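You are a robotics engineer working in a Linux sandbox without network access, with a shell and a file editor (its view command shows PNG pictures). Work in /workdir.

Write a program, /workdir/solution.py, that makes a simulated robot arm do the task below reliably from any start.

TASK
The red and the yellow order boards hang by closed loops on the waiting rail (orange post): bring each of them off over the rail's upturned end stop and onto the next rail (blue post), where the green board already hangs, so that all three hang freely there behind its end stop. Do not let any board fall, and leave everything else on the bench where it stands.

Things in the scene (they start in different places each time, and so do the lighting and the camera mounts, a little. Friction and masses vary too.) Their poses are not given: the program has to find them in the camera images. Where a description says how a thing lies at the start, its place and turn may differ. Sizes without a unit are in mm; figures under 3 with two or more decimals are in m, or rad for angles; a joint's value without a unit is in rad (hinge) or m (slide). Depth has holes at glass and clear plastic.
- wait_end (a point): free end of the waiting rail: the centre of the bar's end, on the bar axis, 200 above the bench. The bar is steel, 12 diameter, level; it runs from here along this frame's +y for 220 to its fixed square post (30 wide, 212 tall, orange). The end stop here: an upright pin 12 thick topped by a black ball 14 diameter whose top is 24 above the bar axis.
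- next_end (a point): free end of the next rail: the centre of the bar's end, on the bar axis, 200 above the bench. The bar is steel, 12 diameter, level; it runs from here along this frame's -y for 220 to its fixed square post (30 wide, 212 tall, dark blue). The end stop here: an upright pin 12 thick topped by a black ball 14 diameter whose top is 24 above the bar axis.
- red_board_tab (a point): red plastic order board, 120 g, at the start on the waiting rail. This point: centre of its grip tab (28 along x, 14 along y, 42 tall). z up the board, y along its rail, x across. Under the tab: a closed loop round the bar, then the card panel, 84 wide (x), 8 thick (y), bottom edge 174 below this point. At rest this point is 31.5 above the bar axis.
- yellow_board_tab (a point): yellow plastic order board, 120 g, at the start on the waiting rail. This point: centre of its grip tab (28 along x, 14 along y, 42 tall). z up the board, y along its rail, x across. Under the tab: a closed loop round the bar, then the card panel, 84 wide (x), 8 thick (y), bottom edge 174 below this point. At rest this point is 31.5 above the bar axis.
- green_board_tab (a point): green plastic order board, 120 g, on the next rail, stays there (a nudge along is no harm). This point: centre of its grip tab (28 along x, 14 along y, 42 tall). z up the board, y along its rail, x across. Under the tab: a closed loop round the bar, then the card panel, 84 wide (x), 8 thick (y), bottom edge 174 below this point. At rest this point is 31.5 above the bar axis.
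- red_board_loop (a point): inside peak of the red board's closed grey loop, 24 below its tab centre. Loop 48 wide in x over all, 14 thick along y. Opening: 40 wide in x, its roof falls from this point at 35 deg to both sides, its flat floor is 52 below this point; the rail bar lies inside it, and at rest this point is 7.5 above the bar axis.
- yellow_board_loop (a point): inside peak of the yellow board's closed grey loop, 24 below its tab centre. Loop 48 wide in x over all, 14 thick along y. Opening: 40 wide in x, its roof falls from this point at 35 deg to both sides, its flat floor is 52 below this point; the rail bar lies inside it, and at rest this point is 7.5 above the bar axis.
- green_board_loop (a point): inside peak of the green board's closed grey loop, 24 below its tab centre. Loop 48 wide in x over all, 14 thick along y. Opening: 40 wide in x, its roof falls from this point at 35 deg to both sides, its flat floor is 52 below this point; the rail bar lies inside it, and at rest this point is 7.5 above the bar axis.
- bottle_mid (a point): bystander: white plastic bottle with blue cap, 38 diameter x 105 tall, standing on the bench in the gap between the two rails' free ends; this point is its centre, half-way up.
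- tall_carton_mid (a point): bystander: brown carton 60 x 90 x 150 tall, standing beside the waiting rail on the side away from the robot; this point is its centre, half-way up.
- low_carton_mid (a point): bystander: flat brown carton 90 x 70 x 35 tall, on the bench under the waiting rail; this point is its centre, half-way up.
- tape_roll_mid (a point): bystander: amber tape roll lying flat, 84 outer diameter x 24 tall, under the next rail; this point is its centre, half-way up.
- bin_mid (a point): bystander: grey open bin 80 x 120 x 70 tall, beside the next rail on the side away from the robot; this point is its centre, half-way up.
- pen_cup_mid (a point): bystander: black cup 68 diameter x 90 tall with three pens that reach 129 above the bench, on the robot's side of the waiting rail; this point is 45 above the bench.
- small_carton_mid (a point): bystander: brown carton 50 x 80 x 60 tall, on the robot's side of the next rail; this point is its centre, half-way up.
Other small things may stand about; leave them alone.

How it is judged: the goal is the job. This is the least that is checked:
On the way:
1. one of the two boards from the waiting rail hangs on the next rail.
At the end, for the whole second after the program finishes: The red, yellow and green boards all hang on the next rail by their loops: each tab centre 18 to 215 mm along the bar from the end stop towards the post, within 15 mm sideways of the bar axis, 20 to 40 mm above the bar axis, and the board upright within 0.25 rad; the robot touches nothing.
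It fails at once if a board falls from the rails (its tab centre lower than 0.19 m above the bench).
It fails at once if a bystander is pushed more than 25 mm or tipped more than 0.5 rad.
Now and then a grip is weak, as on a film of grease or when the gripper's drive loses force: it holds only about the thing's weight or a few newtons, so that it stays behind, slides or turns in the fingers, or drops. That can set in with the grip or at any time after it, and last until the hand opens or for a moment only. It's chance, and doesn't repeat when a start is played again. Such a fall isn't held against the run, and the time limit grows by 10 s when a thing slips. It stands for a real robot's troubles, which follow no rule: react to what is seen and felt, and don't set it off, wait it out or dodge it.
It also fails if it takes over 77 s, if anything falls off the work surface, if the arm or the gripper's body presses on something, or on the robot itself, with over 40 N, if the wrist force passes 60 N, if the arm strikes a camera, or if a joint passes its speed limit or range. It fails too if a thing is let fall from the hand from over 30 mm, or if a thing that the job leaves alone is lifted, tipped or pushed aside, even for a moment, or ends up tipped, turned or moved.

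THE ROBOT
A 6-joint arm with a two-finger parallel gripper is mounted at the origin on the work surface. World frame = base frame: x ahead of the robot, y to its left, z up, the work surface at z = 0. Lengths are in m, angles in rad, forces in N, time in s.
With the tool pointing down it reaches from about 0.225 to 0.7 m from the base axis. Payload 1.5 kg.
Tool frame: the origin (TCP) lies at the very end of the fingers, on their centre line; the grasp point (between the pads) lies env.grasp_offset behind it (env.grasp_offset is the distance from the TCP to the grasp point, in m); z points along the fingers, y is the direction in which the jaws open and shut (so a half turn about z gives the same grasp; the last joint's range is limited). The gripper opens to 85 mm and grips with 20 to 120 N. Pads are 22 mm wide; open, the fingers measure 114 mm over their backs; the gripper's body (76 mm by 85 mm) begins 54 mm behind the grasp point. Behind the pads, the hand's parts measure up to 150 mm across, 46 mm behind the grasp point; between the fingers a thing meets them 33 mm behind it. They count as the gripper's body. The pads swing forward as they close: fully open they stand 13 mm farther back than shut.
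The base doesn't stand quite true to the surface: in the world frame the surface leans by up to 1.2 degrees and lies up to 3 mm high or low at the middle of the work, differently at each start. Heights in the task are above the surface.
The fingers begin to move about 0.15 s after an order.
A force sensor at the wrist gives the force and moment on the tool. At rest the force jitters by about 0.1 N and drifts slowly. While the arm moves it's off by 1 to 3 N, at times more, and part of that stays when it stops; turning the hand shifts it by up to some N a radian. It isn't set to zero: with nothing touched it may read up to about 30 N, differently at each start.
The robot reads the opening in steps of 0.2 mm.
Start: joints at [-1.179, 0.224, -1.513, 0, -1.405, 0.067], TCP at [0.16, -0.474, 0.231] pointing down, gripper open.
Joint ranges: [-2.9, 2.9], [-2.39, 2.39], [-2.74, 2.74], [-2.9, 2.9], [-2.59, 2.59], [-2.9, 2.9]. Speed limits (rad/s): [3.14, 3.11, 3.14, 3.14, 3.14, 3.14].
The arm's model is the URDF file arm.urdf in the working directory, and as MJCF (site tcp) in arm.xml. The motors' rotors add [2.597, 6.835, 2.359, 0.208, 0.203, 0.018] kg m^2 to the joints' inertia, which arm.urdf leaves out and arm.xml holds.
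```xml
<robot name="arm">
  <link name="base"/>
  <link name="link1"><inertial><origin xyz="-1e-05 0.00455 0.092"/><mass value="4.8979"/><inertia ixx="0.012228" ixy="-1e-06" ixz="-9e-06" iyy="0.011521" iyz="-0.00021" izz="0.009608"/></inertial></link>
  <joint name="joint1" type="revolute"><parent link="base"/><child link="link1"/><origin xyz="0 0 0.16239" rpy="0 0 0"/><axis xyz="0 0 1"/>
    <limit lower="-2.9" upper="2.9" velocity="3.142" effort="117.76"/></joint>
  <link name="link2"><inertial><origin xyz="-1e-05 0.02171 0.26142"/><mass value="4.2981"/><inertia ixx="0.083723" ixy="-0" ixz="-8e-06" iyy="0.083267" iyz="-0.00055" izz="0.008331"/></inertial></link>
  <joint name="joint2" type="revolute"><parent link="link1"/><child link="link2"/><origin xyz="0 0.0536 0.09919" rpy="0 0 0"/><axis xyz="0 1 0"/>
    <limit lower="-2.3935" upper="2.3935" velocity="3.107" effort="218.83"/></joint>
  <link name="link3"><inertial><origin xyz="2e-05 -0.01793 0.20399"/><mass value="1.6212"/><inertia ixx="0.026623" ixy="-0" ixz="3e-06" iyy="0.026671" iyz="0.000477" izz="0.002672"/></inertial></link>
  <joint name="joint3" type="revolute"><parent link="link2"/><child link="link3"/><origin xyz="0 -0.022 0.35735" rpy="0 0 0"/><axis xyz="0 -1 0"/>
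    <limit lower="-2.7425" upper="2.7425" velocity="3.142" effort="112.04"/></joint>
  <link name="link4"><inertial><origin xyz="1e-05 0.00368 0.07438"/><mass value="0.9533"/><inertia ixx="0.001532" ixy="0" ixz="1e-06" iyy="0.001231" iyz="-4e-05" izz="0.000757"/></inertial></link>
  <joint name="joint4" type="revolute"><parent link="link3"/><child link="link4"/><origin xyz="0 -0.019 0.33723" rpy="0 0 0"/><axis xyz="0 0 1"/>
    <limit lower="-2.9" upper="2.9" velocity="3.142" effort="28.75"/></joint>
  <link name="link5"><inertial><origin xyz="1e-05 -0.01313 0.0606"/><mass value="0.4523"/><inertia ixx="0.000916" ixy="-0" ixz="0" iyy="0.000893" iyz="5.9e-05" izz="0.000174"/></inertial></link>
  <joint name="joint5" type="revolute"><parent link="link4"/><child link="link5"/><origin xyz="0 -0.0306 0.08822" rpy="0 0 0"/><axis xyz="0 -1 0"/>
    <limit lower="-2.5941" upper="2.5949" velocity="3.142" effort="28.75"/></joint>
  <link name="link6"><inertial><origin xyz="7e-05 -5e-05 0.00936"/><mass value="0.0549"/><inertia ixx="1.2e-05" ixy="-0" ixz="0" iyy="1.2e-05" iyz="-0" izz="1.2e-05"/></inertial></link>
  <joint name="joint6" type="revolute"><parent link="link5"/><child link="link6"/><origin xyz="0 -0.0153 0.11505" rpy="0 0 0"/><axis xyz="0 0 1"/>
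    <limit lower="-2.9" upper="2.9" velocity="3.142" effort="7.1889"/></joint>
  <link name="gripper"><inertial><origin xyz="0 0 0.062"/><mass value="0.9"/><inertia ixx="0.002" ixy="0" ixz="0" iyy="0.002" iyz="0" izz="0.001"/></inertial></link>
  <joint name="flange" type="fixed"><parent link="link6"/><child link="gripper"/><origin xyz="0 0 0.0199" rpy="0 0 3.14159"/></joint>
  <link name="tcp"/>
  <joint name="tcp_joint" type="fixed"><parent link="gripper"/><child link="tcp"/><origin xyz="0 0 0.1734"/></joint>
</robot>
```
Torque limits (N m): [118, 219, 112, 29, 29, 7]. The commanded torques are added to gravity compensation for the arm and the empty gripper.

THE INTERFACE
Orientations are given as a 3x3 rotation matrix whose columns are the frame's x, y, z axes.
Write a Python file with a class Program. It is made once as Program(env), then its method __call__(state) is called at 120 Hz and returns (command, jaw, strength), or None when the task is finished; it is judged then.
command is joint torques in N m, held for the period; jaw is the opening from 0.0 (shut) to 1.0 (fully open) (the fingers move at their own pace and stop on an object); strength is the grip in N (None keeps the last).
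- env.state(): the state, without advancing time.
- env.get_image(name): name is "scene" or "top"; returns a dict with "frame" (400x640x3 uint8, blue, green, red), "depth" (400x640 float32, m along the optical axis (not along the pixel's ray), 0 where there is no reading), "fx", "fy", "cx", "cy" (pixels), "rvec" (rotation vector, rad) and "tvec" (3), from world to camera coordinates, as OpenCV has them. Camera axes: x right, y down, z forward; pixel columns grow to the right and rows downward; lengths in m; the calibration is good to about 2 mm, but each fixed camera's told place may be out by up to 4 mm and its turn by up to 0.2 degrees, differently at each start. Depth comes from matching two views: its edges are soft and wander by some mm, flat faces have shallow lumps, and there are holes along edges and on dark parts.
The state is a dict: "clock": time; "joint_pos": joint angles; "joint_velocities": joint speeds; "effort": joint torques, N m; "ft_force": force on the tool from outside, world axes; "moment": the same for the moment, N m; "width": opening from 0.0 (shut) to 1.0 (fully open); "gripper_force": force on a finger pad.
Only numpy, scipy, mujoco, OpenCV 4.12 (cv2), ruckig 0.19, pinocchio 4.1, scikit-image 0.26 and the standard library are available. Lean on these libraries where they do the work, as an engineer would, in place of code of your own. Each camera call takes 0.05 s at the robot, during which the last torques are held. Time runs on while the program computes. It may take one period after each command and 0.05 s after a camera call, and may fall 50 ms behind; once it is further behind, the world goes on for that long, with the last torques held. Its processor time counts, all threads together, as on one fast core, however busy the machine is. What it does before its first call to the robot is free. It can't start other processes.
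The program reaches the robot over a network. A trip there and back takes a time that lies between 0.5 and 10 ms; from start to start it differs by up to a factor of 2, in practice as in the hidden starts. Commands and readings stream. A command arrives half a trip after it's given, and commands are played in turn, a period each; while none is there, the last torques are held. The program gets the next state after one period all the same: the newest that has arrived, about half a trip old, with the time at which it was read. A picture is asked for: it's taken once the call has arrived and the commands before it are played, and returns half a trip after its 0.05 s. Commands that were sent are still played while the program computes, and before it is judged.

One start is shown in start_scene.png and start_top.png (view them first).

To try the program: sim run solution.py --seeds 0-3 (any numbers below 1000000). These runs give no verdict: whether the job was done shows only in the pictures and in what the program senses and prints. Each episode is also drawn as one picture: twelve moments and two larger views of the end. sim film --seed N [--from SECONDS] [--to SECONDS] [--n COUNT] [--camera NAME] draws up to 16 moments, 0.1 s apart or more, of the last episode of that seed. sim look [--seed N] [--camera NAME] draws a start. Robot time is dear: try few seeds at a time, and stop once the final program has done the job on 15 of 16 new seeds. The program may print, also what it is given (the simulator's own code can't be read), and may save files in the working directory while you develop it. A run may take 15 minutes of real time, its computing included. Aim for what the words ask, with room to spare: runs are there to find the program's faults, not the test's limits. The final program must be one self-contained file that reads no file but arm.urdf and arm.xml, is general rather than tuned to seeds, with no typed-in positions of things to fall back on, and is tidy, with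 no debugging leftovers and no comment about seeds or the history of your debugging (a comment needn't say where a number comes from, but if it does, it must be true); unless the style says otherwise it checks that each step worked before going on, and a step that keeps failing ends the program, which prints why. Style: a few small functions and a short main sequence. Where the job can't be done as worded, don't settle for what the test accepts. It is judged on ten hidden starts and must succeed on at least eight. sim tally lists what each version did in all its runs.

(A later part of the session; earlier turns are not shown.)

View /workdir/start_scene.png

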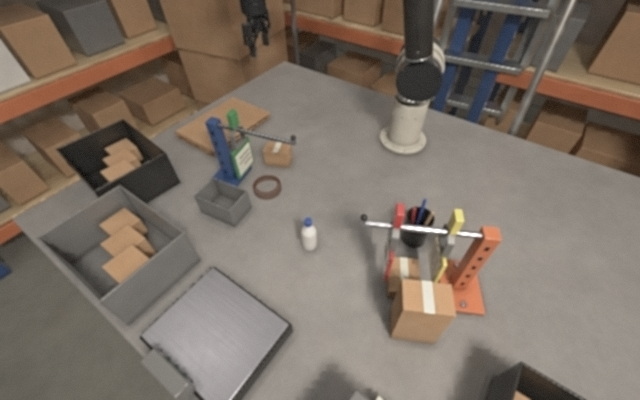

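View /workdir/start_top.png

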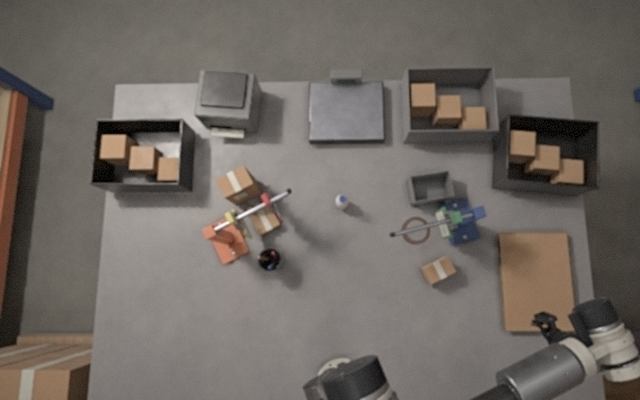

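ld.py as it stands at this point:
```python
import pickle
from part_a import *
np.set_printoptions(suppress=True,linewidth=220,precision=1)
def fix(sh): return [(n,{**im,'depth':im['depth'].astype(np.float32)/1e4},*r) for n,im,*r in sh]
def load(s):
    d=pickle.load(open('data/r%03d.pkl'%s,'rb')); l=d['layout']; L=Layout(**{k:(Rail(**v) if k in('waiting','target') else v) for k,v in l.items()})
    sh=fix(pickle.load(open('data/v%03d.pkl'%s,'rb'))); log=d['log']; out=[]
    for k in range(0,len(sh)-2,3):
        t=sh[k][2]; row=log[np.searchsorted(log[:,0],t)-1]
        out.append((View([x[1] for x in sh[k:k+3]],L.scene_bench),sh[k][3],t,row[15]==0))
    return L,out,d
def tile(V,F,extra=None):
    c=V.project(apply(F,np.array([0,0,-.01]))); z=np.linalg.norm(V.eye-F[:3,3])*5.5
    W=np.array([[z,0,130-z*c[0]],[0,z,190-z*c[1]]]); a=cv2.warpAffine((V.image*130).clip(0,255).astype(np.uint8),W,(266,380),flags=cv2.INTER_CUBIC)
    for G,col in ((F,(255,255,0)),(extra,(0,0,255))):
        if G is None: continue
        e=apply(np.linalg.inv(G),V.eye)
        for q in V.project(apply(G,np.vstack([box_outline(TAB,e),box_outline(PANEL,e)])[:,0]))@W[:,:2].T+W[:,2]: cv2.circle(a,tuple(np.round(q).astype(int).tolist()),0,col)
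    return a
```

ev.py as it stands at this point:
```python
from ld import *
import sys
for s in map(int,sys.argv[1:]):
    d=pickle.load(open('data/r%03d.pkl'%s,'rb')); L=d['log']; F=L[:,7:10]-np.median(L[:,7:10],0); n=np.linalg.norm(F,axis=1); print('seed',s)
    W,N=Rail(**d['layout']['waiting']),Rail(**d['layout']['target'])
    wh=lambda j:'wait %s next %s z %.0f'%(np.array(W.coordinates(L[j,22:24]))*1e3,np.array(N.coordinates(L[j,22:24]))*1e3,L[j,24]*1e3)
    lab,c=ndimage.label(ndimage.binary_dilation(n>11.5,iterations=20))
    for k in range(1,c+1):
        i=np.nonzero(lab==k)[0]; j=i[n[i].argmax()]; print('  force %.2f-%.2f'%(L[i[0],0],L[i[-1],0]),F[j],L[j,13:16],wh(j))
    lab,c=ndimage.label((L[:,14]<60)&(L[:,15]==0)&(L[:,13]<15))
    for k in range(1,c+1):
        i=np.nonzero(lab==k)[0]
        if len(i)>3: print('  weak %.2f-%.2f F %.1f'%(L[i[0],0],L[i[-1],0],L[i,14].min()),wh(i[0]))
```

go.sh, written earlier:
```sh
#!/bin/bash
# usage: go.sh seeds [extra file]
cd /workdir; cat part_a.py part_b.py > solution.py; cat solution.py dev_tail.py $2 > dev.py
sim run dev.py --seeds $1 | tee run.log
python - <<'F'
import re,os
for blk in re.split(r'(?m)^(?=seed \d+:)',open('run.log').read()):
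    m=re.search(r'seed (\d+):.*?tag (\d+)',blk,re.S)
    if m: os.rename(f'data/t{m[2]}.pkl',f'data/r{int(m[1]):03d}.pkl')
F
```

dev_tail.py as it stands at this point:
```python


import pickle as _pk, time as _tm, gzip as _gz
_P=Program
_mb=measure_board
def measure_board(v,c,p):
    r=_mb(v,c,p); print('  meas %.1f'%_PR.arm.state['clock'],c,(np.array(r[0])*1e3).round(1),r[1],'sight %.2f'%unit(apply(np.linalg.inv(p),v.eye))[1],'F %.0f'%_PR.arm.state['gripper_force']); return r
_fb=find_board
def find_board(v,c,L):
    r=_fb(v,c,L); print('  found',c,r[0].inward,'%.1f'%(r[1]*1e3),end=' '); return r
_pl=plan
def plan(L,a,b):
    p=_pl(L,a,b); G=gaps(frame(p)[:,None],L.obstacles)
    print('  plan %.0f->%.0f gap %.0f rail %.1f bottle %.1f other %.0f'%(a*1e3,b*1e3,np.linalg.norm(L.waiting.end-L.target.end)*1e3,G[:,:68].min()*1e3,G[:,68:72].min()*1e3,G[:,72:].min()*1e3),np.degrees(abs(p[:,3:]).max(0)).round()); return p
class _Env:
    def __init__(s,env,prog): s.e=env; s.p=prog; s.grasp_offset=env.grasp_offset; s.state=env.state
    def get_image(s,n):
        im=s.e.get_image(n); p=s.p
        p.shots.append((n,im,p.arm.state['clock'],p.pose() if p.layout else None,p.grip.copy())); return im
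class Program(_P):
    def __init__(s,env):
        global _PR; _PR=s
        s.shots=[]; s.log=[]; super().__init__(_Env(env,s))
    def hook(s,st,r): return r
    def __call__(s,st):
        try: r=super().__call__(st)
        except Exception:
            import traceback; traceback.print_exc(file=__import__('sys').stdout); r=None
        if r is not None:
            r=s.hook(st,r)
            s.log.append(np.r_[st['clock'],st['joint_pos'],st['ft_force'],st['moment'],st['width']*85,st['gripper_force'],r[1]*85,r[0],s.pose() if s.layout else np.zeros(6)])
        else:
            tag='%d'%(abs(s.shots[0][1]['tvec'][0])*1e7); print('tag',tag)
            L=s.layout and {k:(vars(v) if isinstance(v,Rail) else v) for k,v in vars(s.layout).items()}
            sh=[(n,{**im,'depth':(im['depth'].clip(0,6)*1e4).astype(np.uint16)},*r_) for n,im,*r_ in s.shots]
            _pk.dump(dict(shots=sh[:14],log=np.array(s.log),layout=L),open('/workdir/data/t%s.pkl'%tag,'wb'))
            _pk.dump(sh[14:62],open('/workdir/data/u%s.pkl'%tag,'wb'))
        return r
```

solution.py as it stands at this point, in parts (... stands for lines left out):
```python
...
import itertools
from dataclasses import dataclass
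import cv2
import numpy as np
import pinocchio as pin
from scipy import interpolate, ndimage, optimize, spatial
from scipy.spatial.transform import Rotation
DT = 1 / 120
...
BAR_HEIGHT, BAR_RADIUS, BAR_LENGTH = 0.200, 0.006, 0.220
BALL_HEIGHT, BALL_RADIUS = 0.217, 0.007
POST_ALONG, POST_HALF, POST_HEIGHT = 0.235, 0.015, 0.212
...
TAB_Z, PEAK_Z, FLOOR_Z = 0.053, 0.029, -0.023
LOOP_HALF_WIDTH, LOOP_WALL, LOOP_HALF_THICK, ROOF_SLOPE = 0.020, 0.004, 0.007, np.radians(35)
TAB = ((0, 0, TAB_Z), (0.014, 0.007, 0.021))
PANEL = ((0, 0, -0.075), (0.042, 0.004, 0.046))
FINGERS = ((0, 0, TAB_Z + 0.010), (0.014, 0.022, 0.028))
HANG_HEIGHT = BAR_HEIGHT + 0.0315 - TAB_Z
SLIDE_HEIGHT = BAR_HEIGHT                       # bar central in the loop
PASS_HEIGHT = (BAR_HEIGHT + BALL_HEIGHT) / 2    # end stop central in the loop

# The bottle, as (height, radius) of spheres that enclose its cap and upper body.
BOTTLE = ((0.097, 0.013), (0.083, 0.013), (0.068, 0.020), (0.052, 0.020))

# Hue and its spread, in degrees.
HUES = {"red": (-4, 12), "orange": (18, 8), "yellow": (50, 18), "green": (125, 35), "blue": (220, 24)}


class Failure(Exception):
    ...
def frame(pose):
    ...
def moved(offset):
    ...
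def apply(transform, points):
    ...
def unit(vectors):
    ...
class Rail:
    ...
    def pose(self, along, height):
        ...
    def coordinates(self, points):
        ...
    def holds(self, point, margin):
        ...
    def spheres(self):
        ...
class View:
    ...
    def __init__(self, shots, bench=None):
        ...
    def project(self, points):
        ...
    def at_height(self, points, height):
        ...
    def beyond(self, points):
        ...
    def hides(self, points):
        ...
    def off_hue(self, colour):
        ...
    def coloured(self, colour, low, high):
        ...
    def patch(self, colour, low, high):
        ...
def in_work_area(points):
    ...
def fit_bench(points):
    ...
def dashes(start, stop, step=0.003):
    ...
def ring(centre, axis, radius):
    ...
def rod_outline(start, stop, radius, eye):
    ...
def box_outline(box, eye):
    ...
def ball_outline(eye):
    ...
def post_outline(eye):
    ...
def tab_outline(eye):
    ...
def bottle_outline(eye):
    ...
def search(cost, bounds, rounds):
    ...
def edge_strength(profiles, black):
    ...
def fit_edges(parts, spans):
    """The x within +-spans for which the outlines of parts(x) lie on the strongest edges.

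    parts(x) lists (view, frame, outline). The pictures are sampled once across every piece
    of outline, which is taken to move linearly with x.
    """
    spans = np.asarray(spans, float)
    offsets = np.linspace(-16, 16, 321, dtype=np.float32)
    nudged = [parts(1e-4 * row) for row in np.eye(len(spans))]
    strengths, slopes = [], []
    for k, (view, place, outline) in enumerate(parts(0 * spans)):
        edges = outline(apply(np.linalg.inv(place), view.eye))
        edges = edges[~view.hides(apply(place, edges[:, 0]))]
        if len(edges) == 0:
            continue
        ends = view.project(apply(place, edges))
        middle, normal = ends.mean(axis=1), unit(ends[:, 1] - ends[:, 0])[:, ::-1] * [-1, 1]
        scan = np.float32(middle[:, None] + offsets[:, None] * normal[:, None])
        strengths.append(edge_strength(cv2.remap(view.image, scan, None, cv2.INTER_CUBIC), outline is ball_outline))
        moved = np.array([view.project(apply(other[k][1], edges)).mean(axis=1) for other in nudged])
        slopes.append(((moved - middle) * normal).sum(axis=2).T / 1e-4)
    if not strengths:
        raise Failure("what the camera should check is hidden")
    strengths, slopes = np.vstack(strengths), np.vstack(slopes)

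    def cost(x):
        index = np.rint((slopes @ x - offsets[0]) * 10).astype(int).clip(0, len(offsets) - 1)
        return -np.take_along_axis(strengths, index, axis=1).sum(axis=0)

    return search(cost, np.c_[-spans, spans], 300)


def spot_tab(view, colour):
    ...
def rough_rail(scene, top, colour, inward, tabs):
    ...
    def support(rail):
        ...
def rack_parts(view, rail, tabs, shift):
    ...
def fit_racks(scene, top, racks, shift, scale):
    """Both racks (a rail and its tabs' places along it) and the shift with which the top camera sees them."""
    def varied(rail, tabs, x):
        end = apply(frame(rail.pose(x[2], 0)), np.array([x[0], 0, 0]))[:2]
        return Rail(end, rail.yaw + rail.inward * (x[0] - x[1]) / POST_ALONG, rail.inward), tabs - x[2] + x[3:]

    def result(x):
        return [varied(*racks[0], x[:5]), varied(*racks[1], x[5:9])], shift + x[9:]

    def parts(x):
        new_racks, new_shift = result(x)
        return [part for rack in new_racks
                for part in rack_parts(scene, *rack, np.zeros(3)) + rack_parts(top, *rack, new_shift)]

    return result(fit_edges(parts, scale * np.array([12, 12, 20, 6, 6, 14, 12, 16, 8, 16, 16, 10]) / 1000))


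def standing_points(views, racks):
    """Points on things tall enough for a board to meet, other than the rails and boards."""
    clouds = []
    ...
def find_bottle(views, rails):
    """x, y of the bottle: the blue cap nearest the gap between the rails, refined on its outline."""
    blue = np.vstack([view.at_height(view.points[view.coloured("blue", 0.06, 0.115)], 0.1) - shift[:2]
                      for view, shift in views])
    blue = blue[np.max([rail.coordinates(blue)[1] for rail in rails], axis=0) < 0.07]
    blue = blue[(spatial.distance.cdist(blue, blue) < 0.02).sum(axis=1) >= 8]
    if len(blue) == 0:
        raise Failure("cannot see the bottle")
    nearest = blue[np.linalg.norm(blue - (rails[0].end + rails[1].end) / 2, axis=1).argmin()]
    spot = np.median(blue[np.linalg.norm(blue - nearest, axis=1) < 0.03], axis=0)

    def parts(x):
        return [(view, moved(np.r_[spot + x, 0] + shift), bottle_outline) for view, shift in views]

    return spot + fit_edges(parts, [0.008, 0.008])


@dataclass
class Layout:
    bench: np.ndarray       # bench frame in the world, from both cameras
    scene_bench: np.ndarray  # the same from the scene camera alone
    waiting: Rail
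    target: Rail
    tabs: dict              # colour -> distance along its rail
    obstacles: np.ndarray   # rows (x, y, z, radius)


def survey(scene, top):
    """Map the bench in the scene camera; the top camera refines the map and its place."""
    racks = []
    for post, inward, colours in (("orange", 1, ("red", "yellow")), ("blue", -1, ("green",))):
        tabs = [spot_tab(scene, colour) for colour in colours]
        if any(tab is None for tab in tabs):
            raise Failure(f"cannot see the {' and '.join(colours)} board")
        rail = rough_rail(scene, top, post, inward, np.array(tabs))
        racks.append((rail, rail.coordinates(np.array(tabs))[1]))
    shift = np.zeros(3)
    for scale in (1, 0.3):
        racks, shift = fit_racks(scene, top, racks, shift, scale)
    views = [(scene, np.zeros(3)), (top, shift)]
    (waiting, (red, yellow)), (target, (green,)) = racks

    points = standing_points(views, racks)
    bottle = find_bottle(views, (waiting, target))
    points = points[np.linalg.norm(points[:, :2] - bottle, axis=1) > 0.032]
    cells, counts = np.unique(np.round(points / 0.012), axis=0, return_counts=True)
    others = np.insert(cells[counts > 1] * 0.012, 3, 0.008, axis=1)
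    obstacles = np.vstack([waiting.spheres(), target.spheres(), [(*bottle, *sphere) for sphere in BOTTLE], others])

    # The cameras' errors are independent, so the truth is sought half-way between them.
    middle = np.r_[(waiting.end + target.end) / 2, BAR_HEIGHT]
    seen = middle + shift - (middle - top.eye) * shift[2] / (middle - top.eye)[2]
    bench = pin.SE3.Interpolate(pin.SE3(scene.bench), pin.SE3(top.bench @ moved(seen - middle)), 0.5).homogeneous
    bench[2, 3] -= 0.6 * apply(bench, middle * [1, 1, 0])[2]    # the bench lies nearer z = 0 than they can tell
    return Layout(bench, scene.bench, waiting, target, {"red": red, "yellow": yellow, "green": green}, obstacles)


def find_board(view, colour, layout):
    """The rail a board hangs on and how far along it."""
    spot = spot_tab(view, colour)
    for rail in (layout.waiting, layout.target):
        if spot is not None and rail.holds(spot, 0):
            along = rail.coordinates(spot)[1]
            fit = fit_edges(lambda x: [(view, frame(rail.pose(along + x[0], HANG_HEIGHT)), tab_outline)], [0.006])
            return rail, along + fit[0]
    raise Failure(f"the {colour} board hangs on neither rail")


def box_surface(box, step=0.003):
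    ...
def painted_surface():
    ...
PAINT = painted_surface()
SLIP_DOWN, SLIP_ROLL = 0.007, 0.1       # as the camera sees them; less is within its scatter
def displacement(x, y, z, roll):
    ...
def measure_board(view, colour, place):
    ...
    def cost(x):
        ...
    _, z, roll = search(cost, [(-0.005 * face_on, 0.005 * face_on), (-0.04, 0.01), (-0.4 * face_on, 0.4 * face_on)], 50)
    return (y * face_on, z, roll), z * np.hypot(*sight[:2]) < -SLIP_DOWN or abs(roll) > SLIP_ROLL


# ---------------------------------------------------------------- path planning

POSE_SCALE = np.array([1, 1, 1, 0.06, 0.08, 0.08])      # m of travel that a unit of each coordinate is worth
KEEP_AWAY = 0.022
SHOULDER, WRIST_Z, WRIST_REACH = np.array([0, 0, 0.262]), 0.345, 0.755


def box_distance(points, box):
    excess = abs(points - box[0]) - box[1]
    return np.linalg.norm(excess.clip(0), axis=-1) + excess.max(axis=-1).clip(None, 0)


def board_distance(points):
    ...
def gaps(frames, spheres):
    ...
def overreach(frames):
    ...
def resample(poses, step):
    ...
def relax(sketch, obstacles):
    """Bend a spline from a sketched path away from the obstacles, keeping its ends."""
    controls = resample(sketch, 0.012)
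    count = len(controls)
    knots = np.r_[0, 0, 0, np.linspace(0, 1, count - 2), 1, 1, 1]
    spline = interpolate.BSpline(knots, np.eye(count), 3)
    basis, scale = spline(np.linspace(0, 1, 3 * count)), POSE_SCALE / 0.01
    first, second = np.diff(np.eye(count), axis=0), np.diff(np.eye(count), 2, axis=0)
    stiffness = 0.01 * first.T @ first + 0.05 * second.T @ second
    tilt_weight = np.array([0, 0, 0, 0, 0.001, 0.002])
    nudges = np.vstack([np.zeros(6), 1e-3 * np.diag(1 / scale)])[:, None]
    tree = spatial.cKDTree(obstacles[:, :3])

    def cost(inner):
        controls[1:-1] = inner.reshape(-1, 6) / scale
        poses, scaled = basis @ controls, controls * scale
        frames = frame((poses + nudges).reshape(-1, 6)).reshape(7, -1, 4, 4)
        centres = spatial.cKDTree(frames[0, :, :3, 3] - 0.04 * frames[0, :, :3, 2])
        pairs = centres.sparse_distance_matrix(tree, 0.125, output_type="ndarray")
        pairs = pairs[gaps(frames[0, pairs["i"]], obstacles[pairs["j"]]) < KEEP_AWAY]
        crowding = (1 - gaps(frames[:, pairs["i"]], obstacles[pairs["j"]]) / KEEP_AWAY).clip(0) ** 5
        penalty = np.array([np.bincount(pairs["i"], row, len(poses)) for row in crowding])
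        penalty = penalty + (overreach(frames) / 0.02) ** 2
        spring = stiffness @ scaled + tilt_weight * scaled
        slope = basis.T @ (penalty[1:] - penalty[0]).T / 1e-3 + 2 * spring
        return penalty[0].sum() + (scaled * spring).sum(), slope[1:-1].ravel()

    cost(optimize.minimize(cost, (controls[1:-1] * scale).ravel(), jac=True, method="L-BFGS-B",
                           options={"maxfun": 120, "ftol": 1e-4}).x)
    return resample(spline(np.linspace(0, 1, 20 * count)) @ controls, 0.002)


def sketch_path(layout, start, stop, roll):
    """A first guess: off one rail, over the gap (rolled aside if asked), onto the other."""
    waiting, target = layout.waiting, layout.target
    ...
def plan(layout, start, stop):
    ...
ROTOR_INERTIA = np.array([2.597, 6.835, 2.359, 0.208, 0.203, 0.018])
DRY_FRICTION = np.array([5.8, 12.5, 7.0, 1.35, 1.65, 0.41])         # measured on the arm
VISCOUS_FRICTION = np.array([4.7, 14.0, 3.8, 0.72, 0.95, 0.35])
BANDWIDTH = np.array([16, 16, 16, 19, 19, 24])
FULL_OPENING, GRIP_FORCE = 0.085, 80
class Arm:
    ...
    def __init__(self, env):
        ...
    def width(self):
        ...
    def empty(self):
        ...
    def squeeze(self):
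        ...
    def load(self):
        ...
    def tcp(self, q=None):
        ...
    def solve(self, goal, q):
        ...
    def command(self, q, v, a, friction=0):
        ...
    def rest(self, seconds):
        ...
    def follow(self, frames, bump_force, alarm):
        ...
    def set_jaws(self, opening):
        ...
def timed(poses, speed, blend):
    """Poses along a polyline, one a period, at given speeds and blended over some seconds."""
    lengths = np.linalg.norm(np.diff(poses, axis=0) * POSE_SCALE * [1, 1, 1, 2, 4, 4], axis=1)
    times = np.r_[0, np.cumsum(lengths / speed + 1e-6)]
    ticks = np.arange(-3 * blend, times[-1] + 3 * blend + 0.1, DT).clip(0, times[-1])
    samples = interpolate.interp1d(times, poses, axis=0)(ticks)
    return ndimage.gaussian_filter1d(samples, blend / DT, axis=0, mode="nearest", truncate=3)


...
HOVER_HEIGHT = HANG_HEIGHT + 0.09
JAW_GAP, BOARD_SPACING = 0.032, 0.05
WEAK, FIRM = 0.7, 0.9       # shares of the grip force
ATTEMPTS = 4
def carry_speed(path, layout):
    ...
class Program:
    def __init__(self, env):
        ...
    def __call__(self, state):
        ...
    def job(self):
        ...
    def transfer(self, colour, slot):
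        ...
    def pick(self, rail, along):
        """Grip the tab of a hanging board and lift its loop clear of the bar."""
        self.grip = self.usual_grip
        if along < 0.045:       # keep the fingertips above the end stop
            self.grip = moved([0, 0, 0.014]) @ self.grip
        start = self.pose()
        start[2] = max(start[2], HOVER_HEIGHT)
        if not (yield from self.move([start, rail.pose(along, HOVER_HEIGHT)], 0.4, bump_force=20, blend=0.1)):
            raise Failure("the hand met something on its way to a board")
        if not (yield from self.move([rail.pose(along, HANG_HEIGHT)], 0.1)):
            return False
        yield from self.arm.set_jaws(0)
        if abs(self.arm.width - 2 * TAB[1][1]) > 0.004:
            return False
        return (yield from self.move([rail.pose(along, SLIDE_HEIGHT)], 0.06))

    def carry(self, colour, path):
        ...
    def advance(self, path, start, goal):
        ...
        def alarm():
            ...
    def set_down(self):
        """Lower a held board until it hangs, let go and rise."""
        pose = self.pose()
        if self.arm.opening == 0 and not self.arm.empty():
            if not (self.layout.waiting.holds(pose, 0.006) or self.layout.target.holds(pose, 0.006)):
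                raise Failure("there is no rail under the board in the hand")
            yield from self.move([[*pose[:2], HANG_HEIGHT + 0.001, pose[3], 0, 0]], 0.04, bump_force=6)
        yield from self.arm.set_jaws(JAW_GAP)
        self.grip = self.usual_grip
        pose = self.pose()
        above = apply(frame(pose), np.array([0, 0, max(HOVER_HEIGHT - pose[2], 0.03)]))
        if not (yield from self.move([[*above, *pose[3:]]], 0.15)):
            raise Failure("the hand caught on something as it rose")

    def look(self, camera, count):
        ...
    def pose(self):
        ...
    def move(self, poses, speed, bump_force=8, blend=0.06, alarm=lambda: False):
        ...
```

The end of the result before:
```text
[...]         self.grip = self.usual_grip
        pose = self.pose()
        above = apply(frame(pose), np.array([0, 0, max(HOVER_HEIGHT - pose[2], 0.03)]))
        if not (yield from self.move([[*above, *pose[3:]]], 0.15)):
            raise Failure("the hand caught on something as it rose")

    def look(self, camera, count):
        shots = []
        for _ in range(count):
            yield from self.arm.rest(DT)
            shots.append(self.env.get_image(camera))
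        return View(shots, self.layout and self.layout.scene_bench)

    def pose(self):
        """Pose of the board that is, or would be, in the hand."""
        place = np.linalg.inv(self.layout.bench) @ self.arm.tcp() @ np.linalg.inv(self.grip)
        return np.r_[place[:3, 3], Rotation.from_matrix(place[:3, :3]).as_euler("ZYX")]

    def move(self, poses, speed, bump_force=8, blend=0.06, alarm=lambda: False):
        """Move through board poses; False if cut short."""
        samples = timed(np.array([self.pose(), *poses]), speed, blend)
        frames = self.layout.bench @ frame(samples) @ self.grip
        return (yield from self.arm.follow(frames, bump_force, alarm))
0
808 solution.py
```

```bash
cd /workdir; python - <<'E'
t=open('part_a.py').read()
def rep(a,b):
    global t
    assert a in t,a
    t=t.replace(a,b)
rep("of spheres that enclose its cap and upper body.","of spheres that stand for its cap and upper body.")
rep('''        moved = np.array([view.project(apply(other[k][1], edges)).mean(axis=1) for other in nudged])
        slopes.append(((moved - middle)''','''        shifted = np.array([view.project(apply(other[k][1], edges)).mean(axis=1) for other in nudged])
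        slopes.append(((shifted - middle)''')
rep("offsets = np.linspace(-16, 16, 321, dtype=np.float32)","offsets = np.linspace(-16, 16, 321, dtype=np.float32)       # tenths of a pixel apart")
rep('''    return result(fit_edges(parts, scale * np.array([12, 12, 20, 6, 6, 14, 12, 16, 8, 16, 16, 10]) / 1000))''',
'''    # Per rail: its end and its post sideways, the whole lengthways, each tab. Then the shift.
    spans = np.r_[0.012, 0.012, 0.020, 0.006, 0.006, 0.014, 0.012, 0.016, 0.008, 0.016, 0.016, 0.010]
    return result(fit_edges(parts, scale * spans))''')
rep('''KEEP_AWAY = 0.022
SHOULDER, WRIST_Z, WRIST_REACH = np.array([0, 0, 0.262]), 0.345, 0.755
''','''KEEP_AWAY = 0.022                                       # obstacles nearer than this push the path aside
SHOULDER, WRIST_REACH = np.array([0, 0, 0.262]), 0.755
WRIST_Z = 0.345                                         # the wrist's centre above a held board's loop
''')
rep('''    def cost(inner):
        controls[1:-1] = inner.reshape(-1, 6) / scale
        poses, scaled = basis @ controls, controls * scale
''','''    def with_ends(inner):
        return np.vstack([controls[0] * scale, inner.reshape(-1, 6), controls[-1] * scale])

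    def cost(inner):
        scaled = with_ends(inner)
        poses = basis @ scaled / scale
''')
rep('''    cost(optimize.minimize(cost, (controls[1:-1] * scale).ravel(), jac=True, method="L-BFGS-B",
                           options={"maxfun": 120, "ftol": 1e-4}).x)
    return resample(spline(np.linspace(0, 1, 20 * count)) @ controls, 0.002)''','''    inner = optimize.minimize(cost, (controls[1:-1] * scale).ravel(), jac=True, method="L-BFGS-B",
                              options={"maxfun": 120, "ftol": 1e-4}).x
    return resample(spline(np.linspace(0, 1, 20 * count)) @ with_ends(inner) / scale, 0.002)''')
rep('''    bench: np.ndarray       # bench frame in the world, from both cameras
    scene_bench: np.ndarray  # the same from the scene camera alone
    waiting: Rail
    target: Rail
    tabs: dict              # colour -> distance along its rail
    obstacles: np.ndarray   # rows (x, y, z, radius)''','''    bench: np.ndarray           # bench frame in the world, from both cameras
    scene_bench: np.ndarray     # the same from the scene camera alone
    waiting: Rail
    target: Rail
    tabs: dict                  # colour -> distance along its rail at the start
    obstacles: np.ndarray       # rows (x, y, z, radius)''')
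a=t.index("def survey"); b=t.index("def find_board")
t=t[:a]+'''def find_racks(scene, top):
    """The waiting and the next rack, and the shift with which the top camera sees them."""
    racks, shift = [], np.zeros(3)
    for post, inward, colours in (("orange", 1, ("red", "yellow")), ("blue", -1, ("green",))):
        tabs = [spot_tab(scene, colour) for colour in colours]
        if any(tab is None for tab in tabs):
            raise Failure(f"cannot see a board on the rail of the {post} post")
        rail = rough_rail(scene, top, post, inward, np.array(tabs))
        racks.append((rail, rail.coordinates(np.array(tabs))[1]))
    for scale in (1, 0.3):
        racks, shift = fit_racks(scene, top, racks, shift, scale)
    return racks, shift


def place_bench(scene, top, shift, middle):
    """Bench frame in the world: half-way between what the two cameras say of a point amid the work."""
    sight = middle - top.eye
    top_bench = top.bench @ moved(shift - sight * shift[2] / sight[2])
    bench = pin.SE3.Interpolate(pin.SE3(scene.bench), pin.SE3(top_bench), 0.5).homogeneous
    bench[2, 3] -= 0.6 * apply(bench, middle * [1, 1, 0])[2]    # the bench lies nearer z = 0 than they can tell
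    return bench


def survey(scene, top):
    """Map the bench in the scene camera; the top camera refines the map and its place."""
    racks, shift = find_racks(scene, top)
    (waiting, (red, yellow)), (target, (green,)) = racks
    views = [(scene, np.zeros(3)), (top, shift)]
    bottle = find_bottle(views, (waiting, target))
    points = standing_points(views, racks)
    points = points[np.linalg.norm(points[:, :2] - bottle, axis=1) > 0.032]
    cells, counts = np.unique(np.round(points / 0.012), axis=0, return_counts=True)
    others = np.insert(cells[counts > 1] * 0.012, 3, 0.008, axis=1)
    obstacles = np.vstack([waiting.spheres(), target.spheres(), [(*bottle, *sphere) for sphere in BOTTLE], others])
    bench = place_bench(scene, top, shift, np.r_[(waiting.end + target.end) / 2, BAR_HEIGHT])
    return Layout(bench, scene.bench, waiting, target, {"red": red, "yellow": yellow, "green": green}, obstacles)


'''+t[b:]
open('part_a.py','w').write(t)
t=open('part_b.py').read()
rep("moved([0, 0, 0.014])","moved([0, 0, 0.017])")
rep("self.move([[*above, *pose[3:]]], 0.15)","self.move([[*above, *pose[3:]], [*pose[:2], above[2], pose[3], 0, 0]], 0.15)")
rep('''    lengths = np.linalg.norm(np.diff(poses, axis=0) * POSE_SCALE * [1, 1, 1, 2, 4, 4], axis=1)''','''    levers = [1, 1, 1, 0.12, 0.32, 0.32]        # a tilt swings the wrist much farther than the loop
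    lengths = np.linalg.norm(np.diff(poses, axis=0) * levers, axis=1)''')
rep('''        start = self.pose()
        start[2]''','''        start = self.pose()
        start[2]''')
open('part_b.py','w').write(t)
t=open('dev_tail.py').read()
rep("_pk.dump(sh[14:62],","_pk.dump(sh[14:][-48:],")
open('dev_tail.py','w').write(t)
E
./go.sh 0,2,25; awk 'length>120' solution.py
cat > moved.py <<'E'
from ld import *
import sys
for s in map(int,sys.argv[1:]):
    L,o,d=load(s); S=View([x[1] for x in fix(d['shots'])[:7]]); V=o[-1][0]; b=L.obstacles[68,:2]
    r=[fit_edges(lambda x:[(v,moved(np.r_[b+x,0]),bottle_outline)],[.01,.01])*1e3 for v in (S,V)]
    print(s,'bottle moved',r[1]-r[0])
E
python moved.py 0 2 25; python ev.py 0 2 25
```

```text
seed 0: ran (42.43 s, 2.92 s of it while the program computed)
  peaks (forces smoothed over 0.04 s; joint_speed as a share of its limit): {'wrist_N': 4.97, 'joint_speed': 0.3}
  printed:
      plan 69->125 gap 46 rail 7.4 bottle 13.7 other 52 [75. 15. 17.]
      meas 8.8 yellow [ 0.  -1.9  0. ] False sight 0.24 F 78
      meas 9.9 yellow [0.  7.6 0. ] False sight 0.23 F 78
      found yellow -1 124.4   plan 140->74 gap 46 rail 7.1 bottle 13.7 other 24 [75. 15. 18.]
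      meas 27.2 red [0. 6. 0.] False sight 0.13 F 78
      meas 28.6 red [0.  5.3 0. ] False sight 0.23 F 78
      found red -1 72.3   found red -1 72.4   found yellow -1 124.7   found green -1 171.7 All three boards hang on the next rail.
    tag 2876910
seed 2: ran (42.76 s, 3.11 s of it while the program computed)
  peaks (forces smoothed over 0.04 s; joint_speed as a share of its limit): {'wrist_N': 5.79, 'joint_speed': 0.32}
  printed:
      plan 71->121 gap 42 rail 7.1 bottle 12.0 other 48 [18. 38.  7.]
      meas 7.6 yellow [  2.  -20.6 -54.8] True sight 0.43 F 14
    The yellow board does not sit firmly in the fingers; putting it back.
      found yellow 1 72.4   plan 72->121 gap 42 rail 6.0 bottle 9.9 other 39 [18.  5. 18.]
      meas 14.9 yellow [  1.1  -5.1 -30.8] False sight 0.43 F 78
      meas 16.1 yellow [ 0.7  1.5 -4. ] False sight 0.44 F 78
      found yellow -1 120.2   plan 156->70 gap 42 rail 6.9 bottle 12.6 other 40 [18. 38.  6.]
      meas 31.4 red [ -0.2   0.8 -13.1] False sight 0.32 F 78
      meas 33.4 red [ 2.1  2.5 -0.6] False sight 0.42 F 78
      found red -1 69.3   found red -1 68.8   found yellow -1 122.4   found green -1 172.5 All three boards hang on the next rail.
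    tag 3125676
seed 25: ran (45.52 s, 3.67 s of it while the program computed)
  peaks (forces smoothed over 0.04 s; joint_speed as a share of its limit): {'wrist_N': 5.22, 'joint_speed': 0.31}
  printed:
      plan 61->126 gap 45 rail 7.9 bottle 13.8 other 44 [65. 22. 10.]
      meas 8.4 yellow [  0.1  -2.9 -19. ] False sight 0.41 F 78
      meas 10.1 yellow [  0.1  -6.3 -15.6] False sight 0.34 F 78
      found yellow -1 125.1   plan 158->75 gap 45 rail 7.6 bottle 13.7 other 34 [66. 21. 10.]
      meas 25.1 red [-0.   1.5  0. ] False sight 0.27 F 16
    The red board does not sit firmly in the fingers; putting it back.
      found red 1 157.0   plan 157->75 gap 45 rail 7.7 bottle 13.5 other 34 [65. 21.  8.]
      meas 32.5 red [-0.   2.1  0. ] False sight 0.27 F 78
      meas 34.3 red [-0.1 -4.  -7.7] False sight 0.35 F 78
      found red -1 73.9   found red -1 74.0   found yellow -1 125.2   found green -1 176.1 All three boards hang on the next rail.
    tag 3107621
seed 0 drawn, picture: /workdir/pics/film_53_0.png
seed 2 drawn, picture: /workdir/pics/film_53_2.png
seed 25 drawn, picture: /workdir/pics/film_53_25.png
3 run
0 bottle moved [0.  0.1]
2 bottle moved [-0.3 -0.7]
25 bottle moved [-0.9 -0.6]
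seed 0
seed 2
  weak 6.70-9.26 F 8.7 wait [ 0.1 70.3] next [ -28.6 -106.8] z 179
seed 25
  weak 24.15-26.62 F 15.8 wait [  0.1 158.1] next [  77.1 -165.6] z 179
```

```bash
cd /workdir; md5sum solution.py; sim run solution.py --seeds 100-107
```

```text
9a408cc4fb81a1ec42e044ccb9eaafb8  solution.py
seed 100: ran (31.4 s, 1.71 s of it while the program computed)
  peaks (forces smoothed over 0.04 s; joint_speed as a share of its limit): {'wrist_N': 6.3, 'joint_speed': 0.36}
  printed:
    All three boards hang on the next rail.
seed 101: ran (33.51 s, 3.02 s of it while the program computed)
  peaks (forces smoothed over 0.04 s; joint_speed as a share of its limit): {'wrist_N': 6.29, 'joint_speed': 0.35}
  printed:
    All three boards hang on the next rail.
seed 102: ran (42.38 s, 2.64 s of it while the program computed)
  peaks (forces smoothed over 0.04 s; joint_speed as a share of its limit): {'wrist_N': 6.13, 'joint_speed': 0.32}
  printed:
    The grip gave way.
    The red board does not sit firmly in the fingers; putting it back.
    All three boards hang on the next rail.
seed 103: ran (37.52 s, 3.82 s of it while the program computed)
  peaks (forces smoothed over 0.04 s; joint_speed as a share of its limit): {'wrist_N': 5.69, 'joint_speed': 0.35}
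  printed:
    All three boards hang on the next rail.
seed 104: ran (32.22 s, 2.37 s of it while the program computed)
  peaks (forces smoothed over 0.04 s; joint_speed as a share of its limit): {'wrist_N': 3.87, 'joint_speed': 0.33}
  printed:
    All three boards hang on the next rail.
seed 105: ran (47.24 s, 2.07 s of it while the program computed)
  peaks (forces smoothed over 0.04 s; joint_speed as a share of its limit): {'wrist_N': 5.17, 'joint_speed': 0.38}
  printed:
    The yellow board does not sit firmly in the fingers; putting it back.
    The yellow board does not sit firmly in the fingers; putting it back.
    All three boards hang on the next rail.
seed 106: ran (31.38 s, 1.55 s of it while the program computed)
  peaks (forces smoothed over 0.04 s; joint_speed as a share of its limit): {'wrist_N': 5.6, 'joint_speed': 0.3}
  printed:
    All three boards hang on the next rail.
seed 107: ran (50.65 s, 2.49 s of it while the program computed)
  peaks (forces smoothed over 0.04 s; joint_speed as a share of its limit): {'wrist_N': 6.33, 'joint_speed': 0.35}
  printed:
    The red board does not sit firmly in the fingers; putting it back.
    The yellow board does not sit firmly in the fingers; putting it back.
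    The yellow board does not sit firmly in the fingers; putting it back.
    All three boards hang on the next rail.
seed 100 drawn, picture: /workdir/pics/film_61_100.png
seed 101 drawn, picture: /workdir/pics/film_61_101.png
seed 102 drawn, picture: /workdir/pics/film_61_102.png
seed 103 drawn, picture: /workdir/pics/film_61_103.png
seed 104 drawn, picture: /workdir/pics/film_61_104.png
seed 105 drawn, picture: /workdir/pics/film_61_105.png
seed 106 drawn, picture: /workdir/pics/film_61_106.png
seed 107 drawn, picture: /workdir/pics/film_61_107.png
8 run
```

```bash
cd /workdir; cat > mont.py <<'E'
import cv2,sys,numpy as np
T=[]
for f in sys.argv[1:]:
    a=cv2.imread(f); s=cv2.resize(a[:225,:300],(600,450),interpolation=cv2.INTER_CUBIC); e=a[675:1125,600:1200]
    t=np.hstack([s[70:390,150:550],e[70:390,150:550]]); cv2.putText(t,f[-7:-4],(2,14),0,.5,(0,255,255)); T.append(t)
cv2.imwrite('a.png',np.vstack([np.hstack(T[i:i+2]) for i in range(0,len(T),2)]))
E
python mont.py pics/film_61_10?.png; ./go.sh 105,107; python ev.py 105 107; md5sum solution.py
```

View /workdir/a.png

```text
seed 105: ran (33.62 s, 2.23 s of it while the program computed)
  peaks (forces smoothed over 0.04 s; joint_speed as a share of its limit): {'wrist_N': 5.05, 'joint_speed': 0.38}
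  printed:
      plan 62->118 gap 197 rail 6.7 bottle 15.0 other 46 [ 6.  4. 16.]
      meas 8.6 red [0.  0.9 0. ] False sight 0.10 F 78
      meas 9.8 red [0.  0.4 0. ] False sight 0.04 F 78
      found red -1 111.2   plan 139->61 gap 197 rail 6.5 bottle 14.9 other 30 [ 6.  4. 15.]
      meas 22.9 yellow [-0.  -1.1  0. ] False sight -0.02 F 78
      meas 24.3 yellow [0.  0.2 0. ] False sight 0.06 F 78
      found yellow -1 57.1   found red -1 111.6   found yellow -1 57.0   found green -1 167.7 All three boards hang on the next rail.
    tag 3162694
seed 107: ran (43.94 s, 2.47 s of it while the program computed)
  peaks (forces smoothed over 0.04 s; joint_speed as a share of its limit): {'wrist_N': 6.12, 'joint_speed': 0.35}
  printed:
      plan 61->111 gap 102 rail 7.8 bottle 19.0 other 35 [8. 0. 9.]
      meas 7.7 red [-0.7  0.6 26.4] False sight 0.36 F 78
      meas 9.0 red [-0.3  0.2 48.5] False sight 0.30 F 78
      found red -1 110.9   plan 149->61 gap 102 rail 7.6 bottle 18.8 other 26 [8. 0. 8.]
      meas 20.3 yellow [ -0.  -11.5   0. ] True sight 0.24 F 78
    The yellow board does not sit firmly in the fingers; putting it back.
      found yellow 1 148.8   plan 149->61 gap 102 rail 7.0 bottle 19.1 other 26 [8. 0. 4.]
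      meas 27.3 yellow [ -0.  -12.3   0. ] True sight 0.24 F 78
    The yellow board does not sit firmly in the fingers; putting it back.
      found yellow 1 147.9   plan 148->61 gap 102 rail 7.7 bottle 18.8 other 26 [ 8.  0. 10.]
      meas 34.4 yellow [-0.  -9.7  0. ] False sight 0.24 F 78
      meas 35.9 yellow [-0.2 -0.5 41.7] False sight 0.30 F 78
      found yellow -1 61.0   found red -1 111.1   found yellow -1 61.2   found green -1 160.0 All three boards hang on the next rail.
    tag 3100940
seed 105 drawn, picture: /workdir/pics/film_63_105.png
seed 107 drawn, picture: /workdir/pics/film_63_107.png
2 run
seed 105
seed 107
9a408cc4fb81a1ec42e044ccb9eaafb8  solution.py
```

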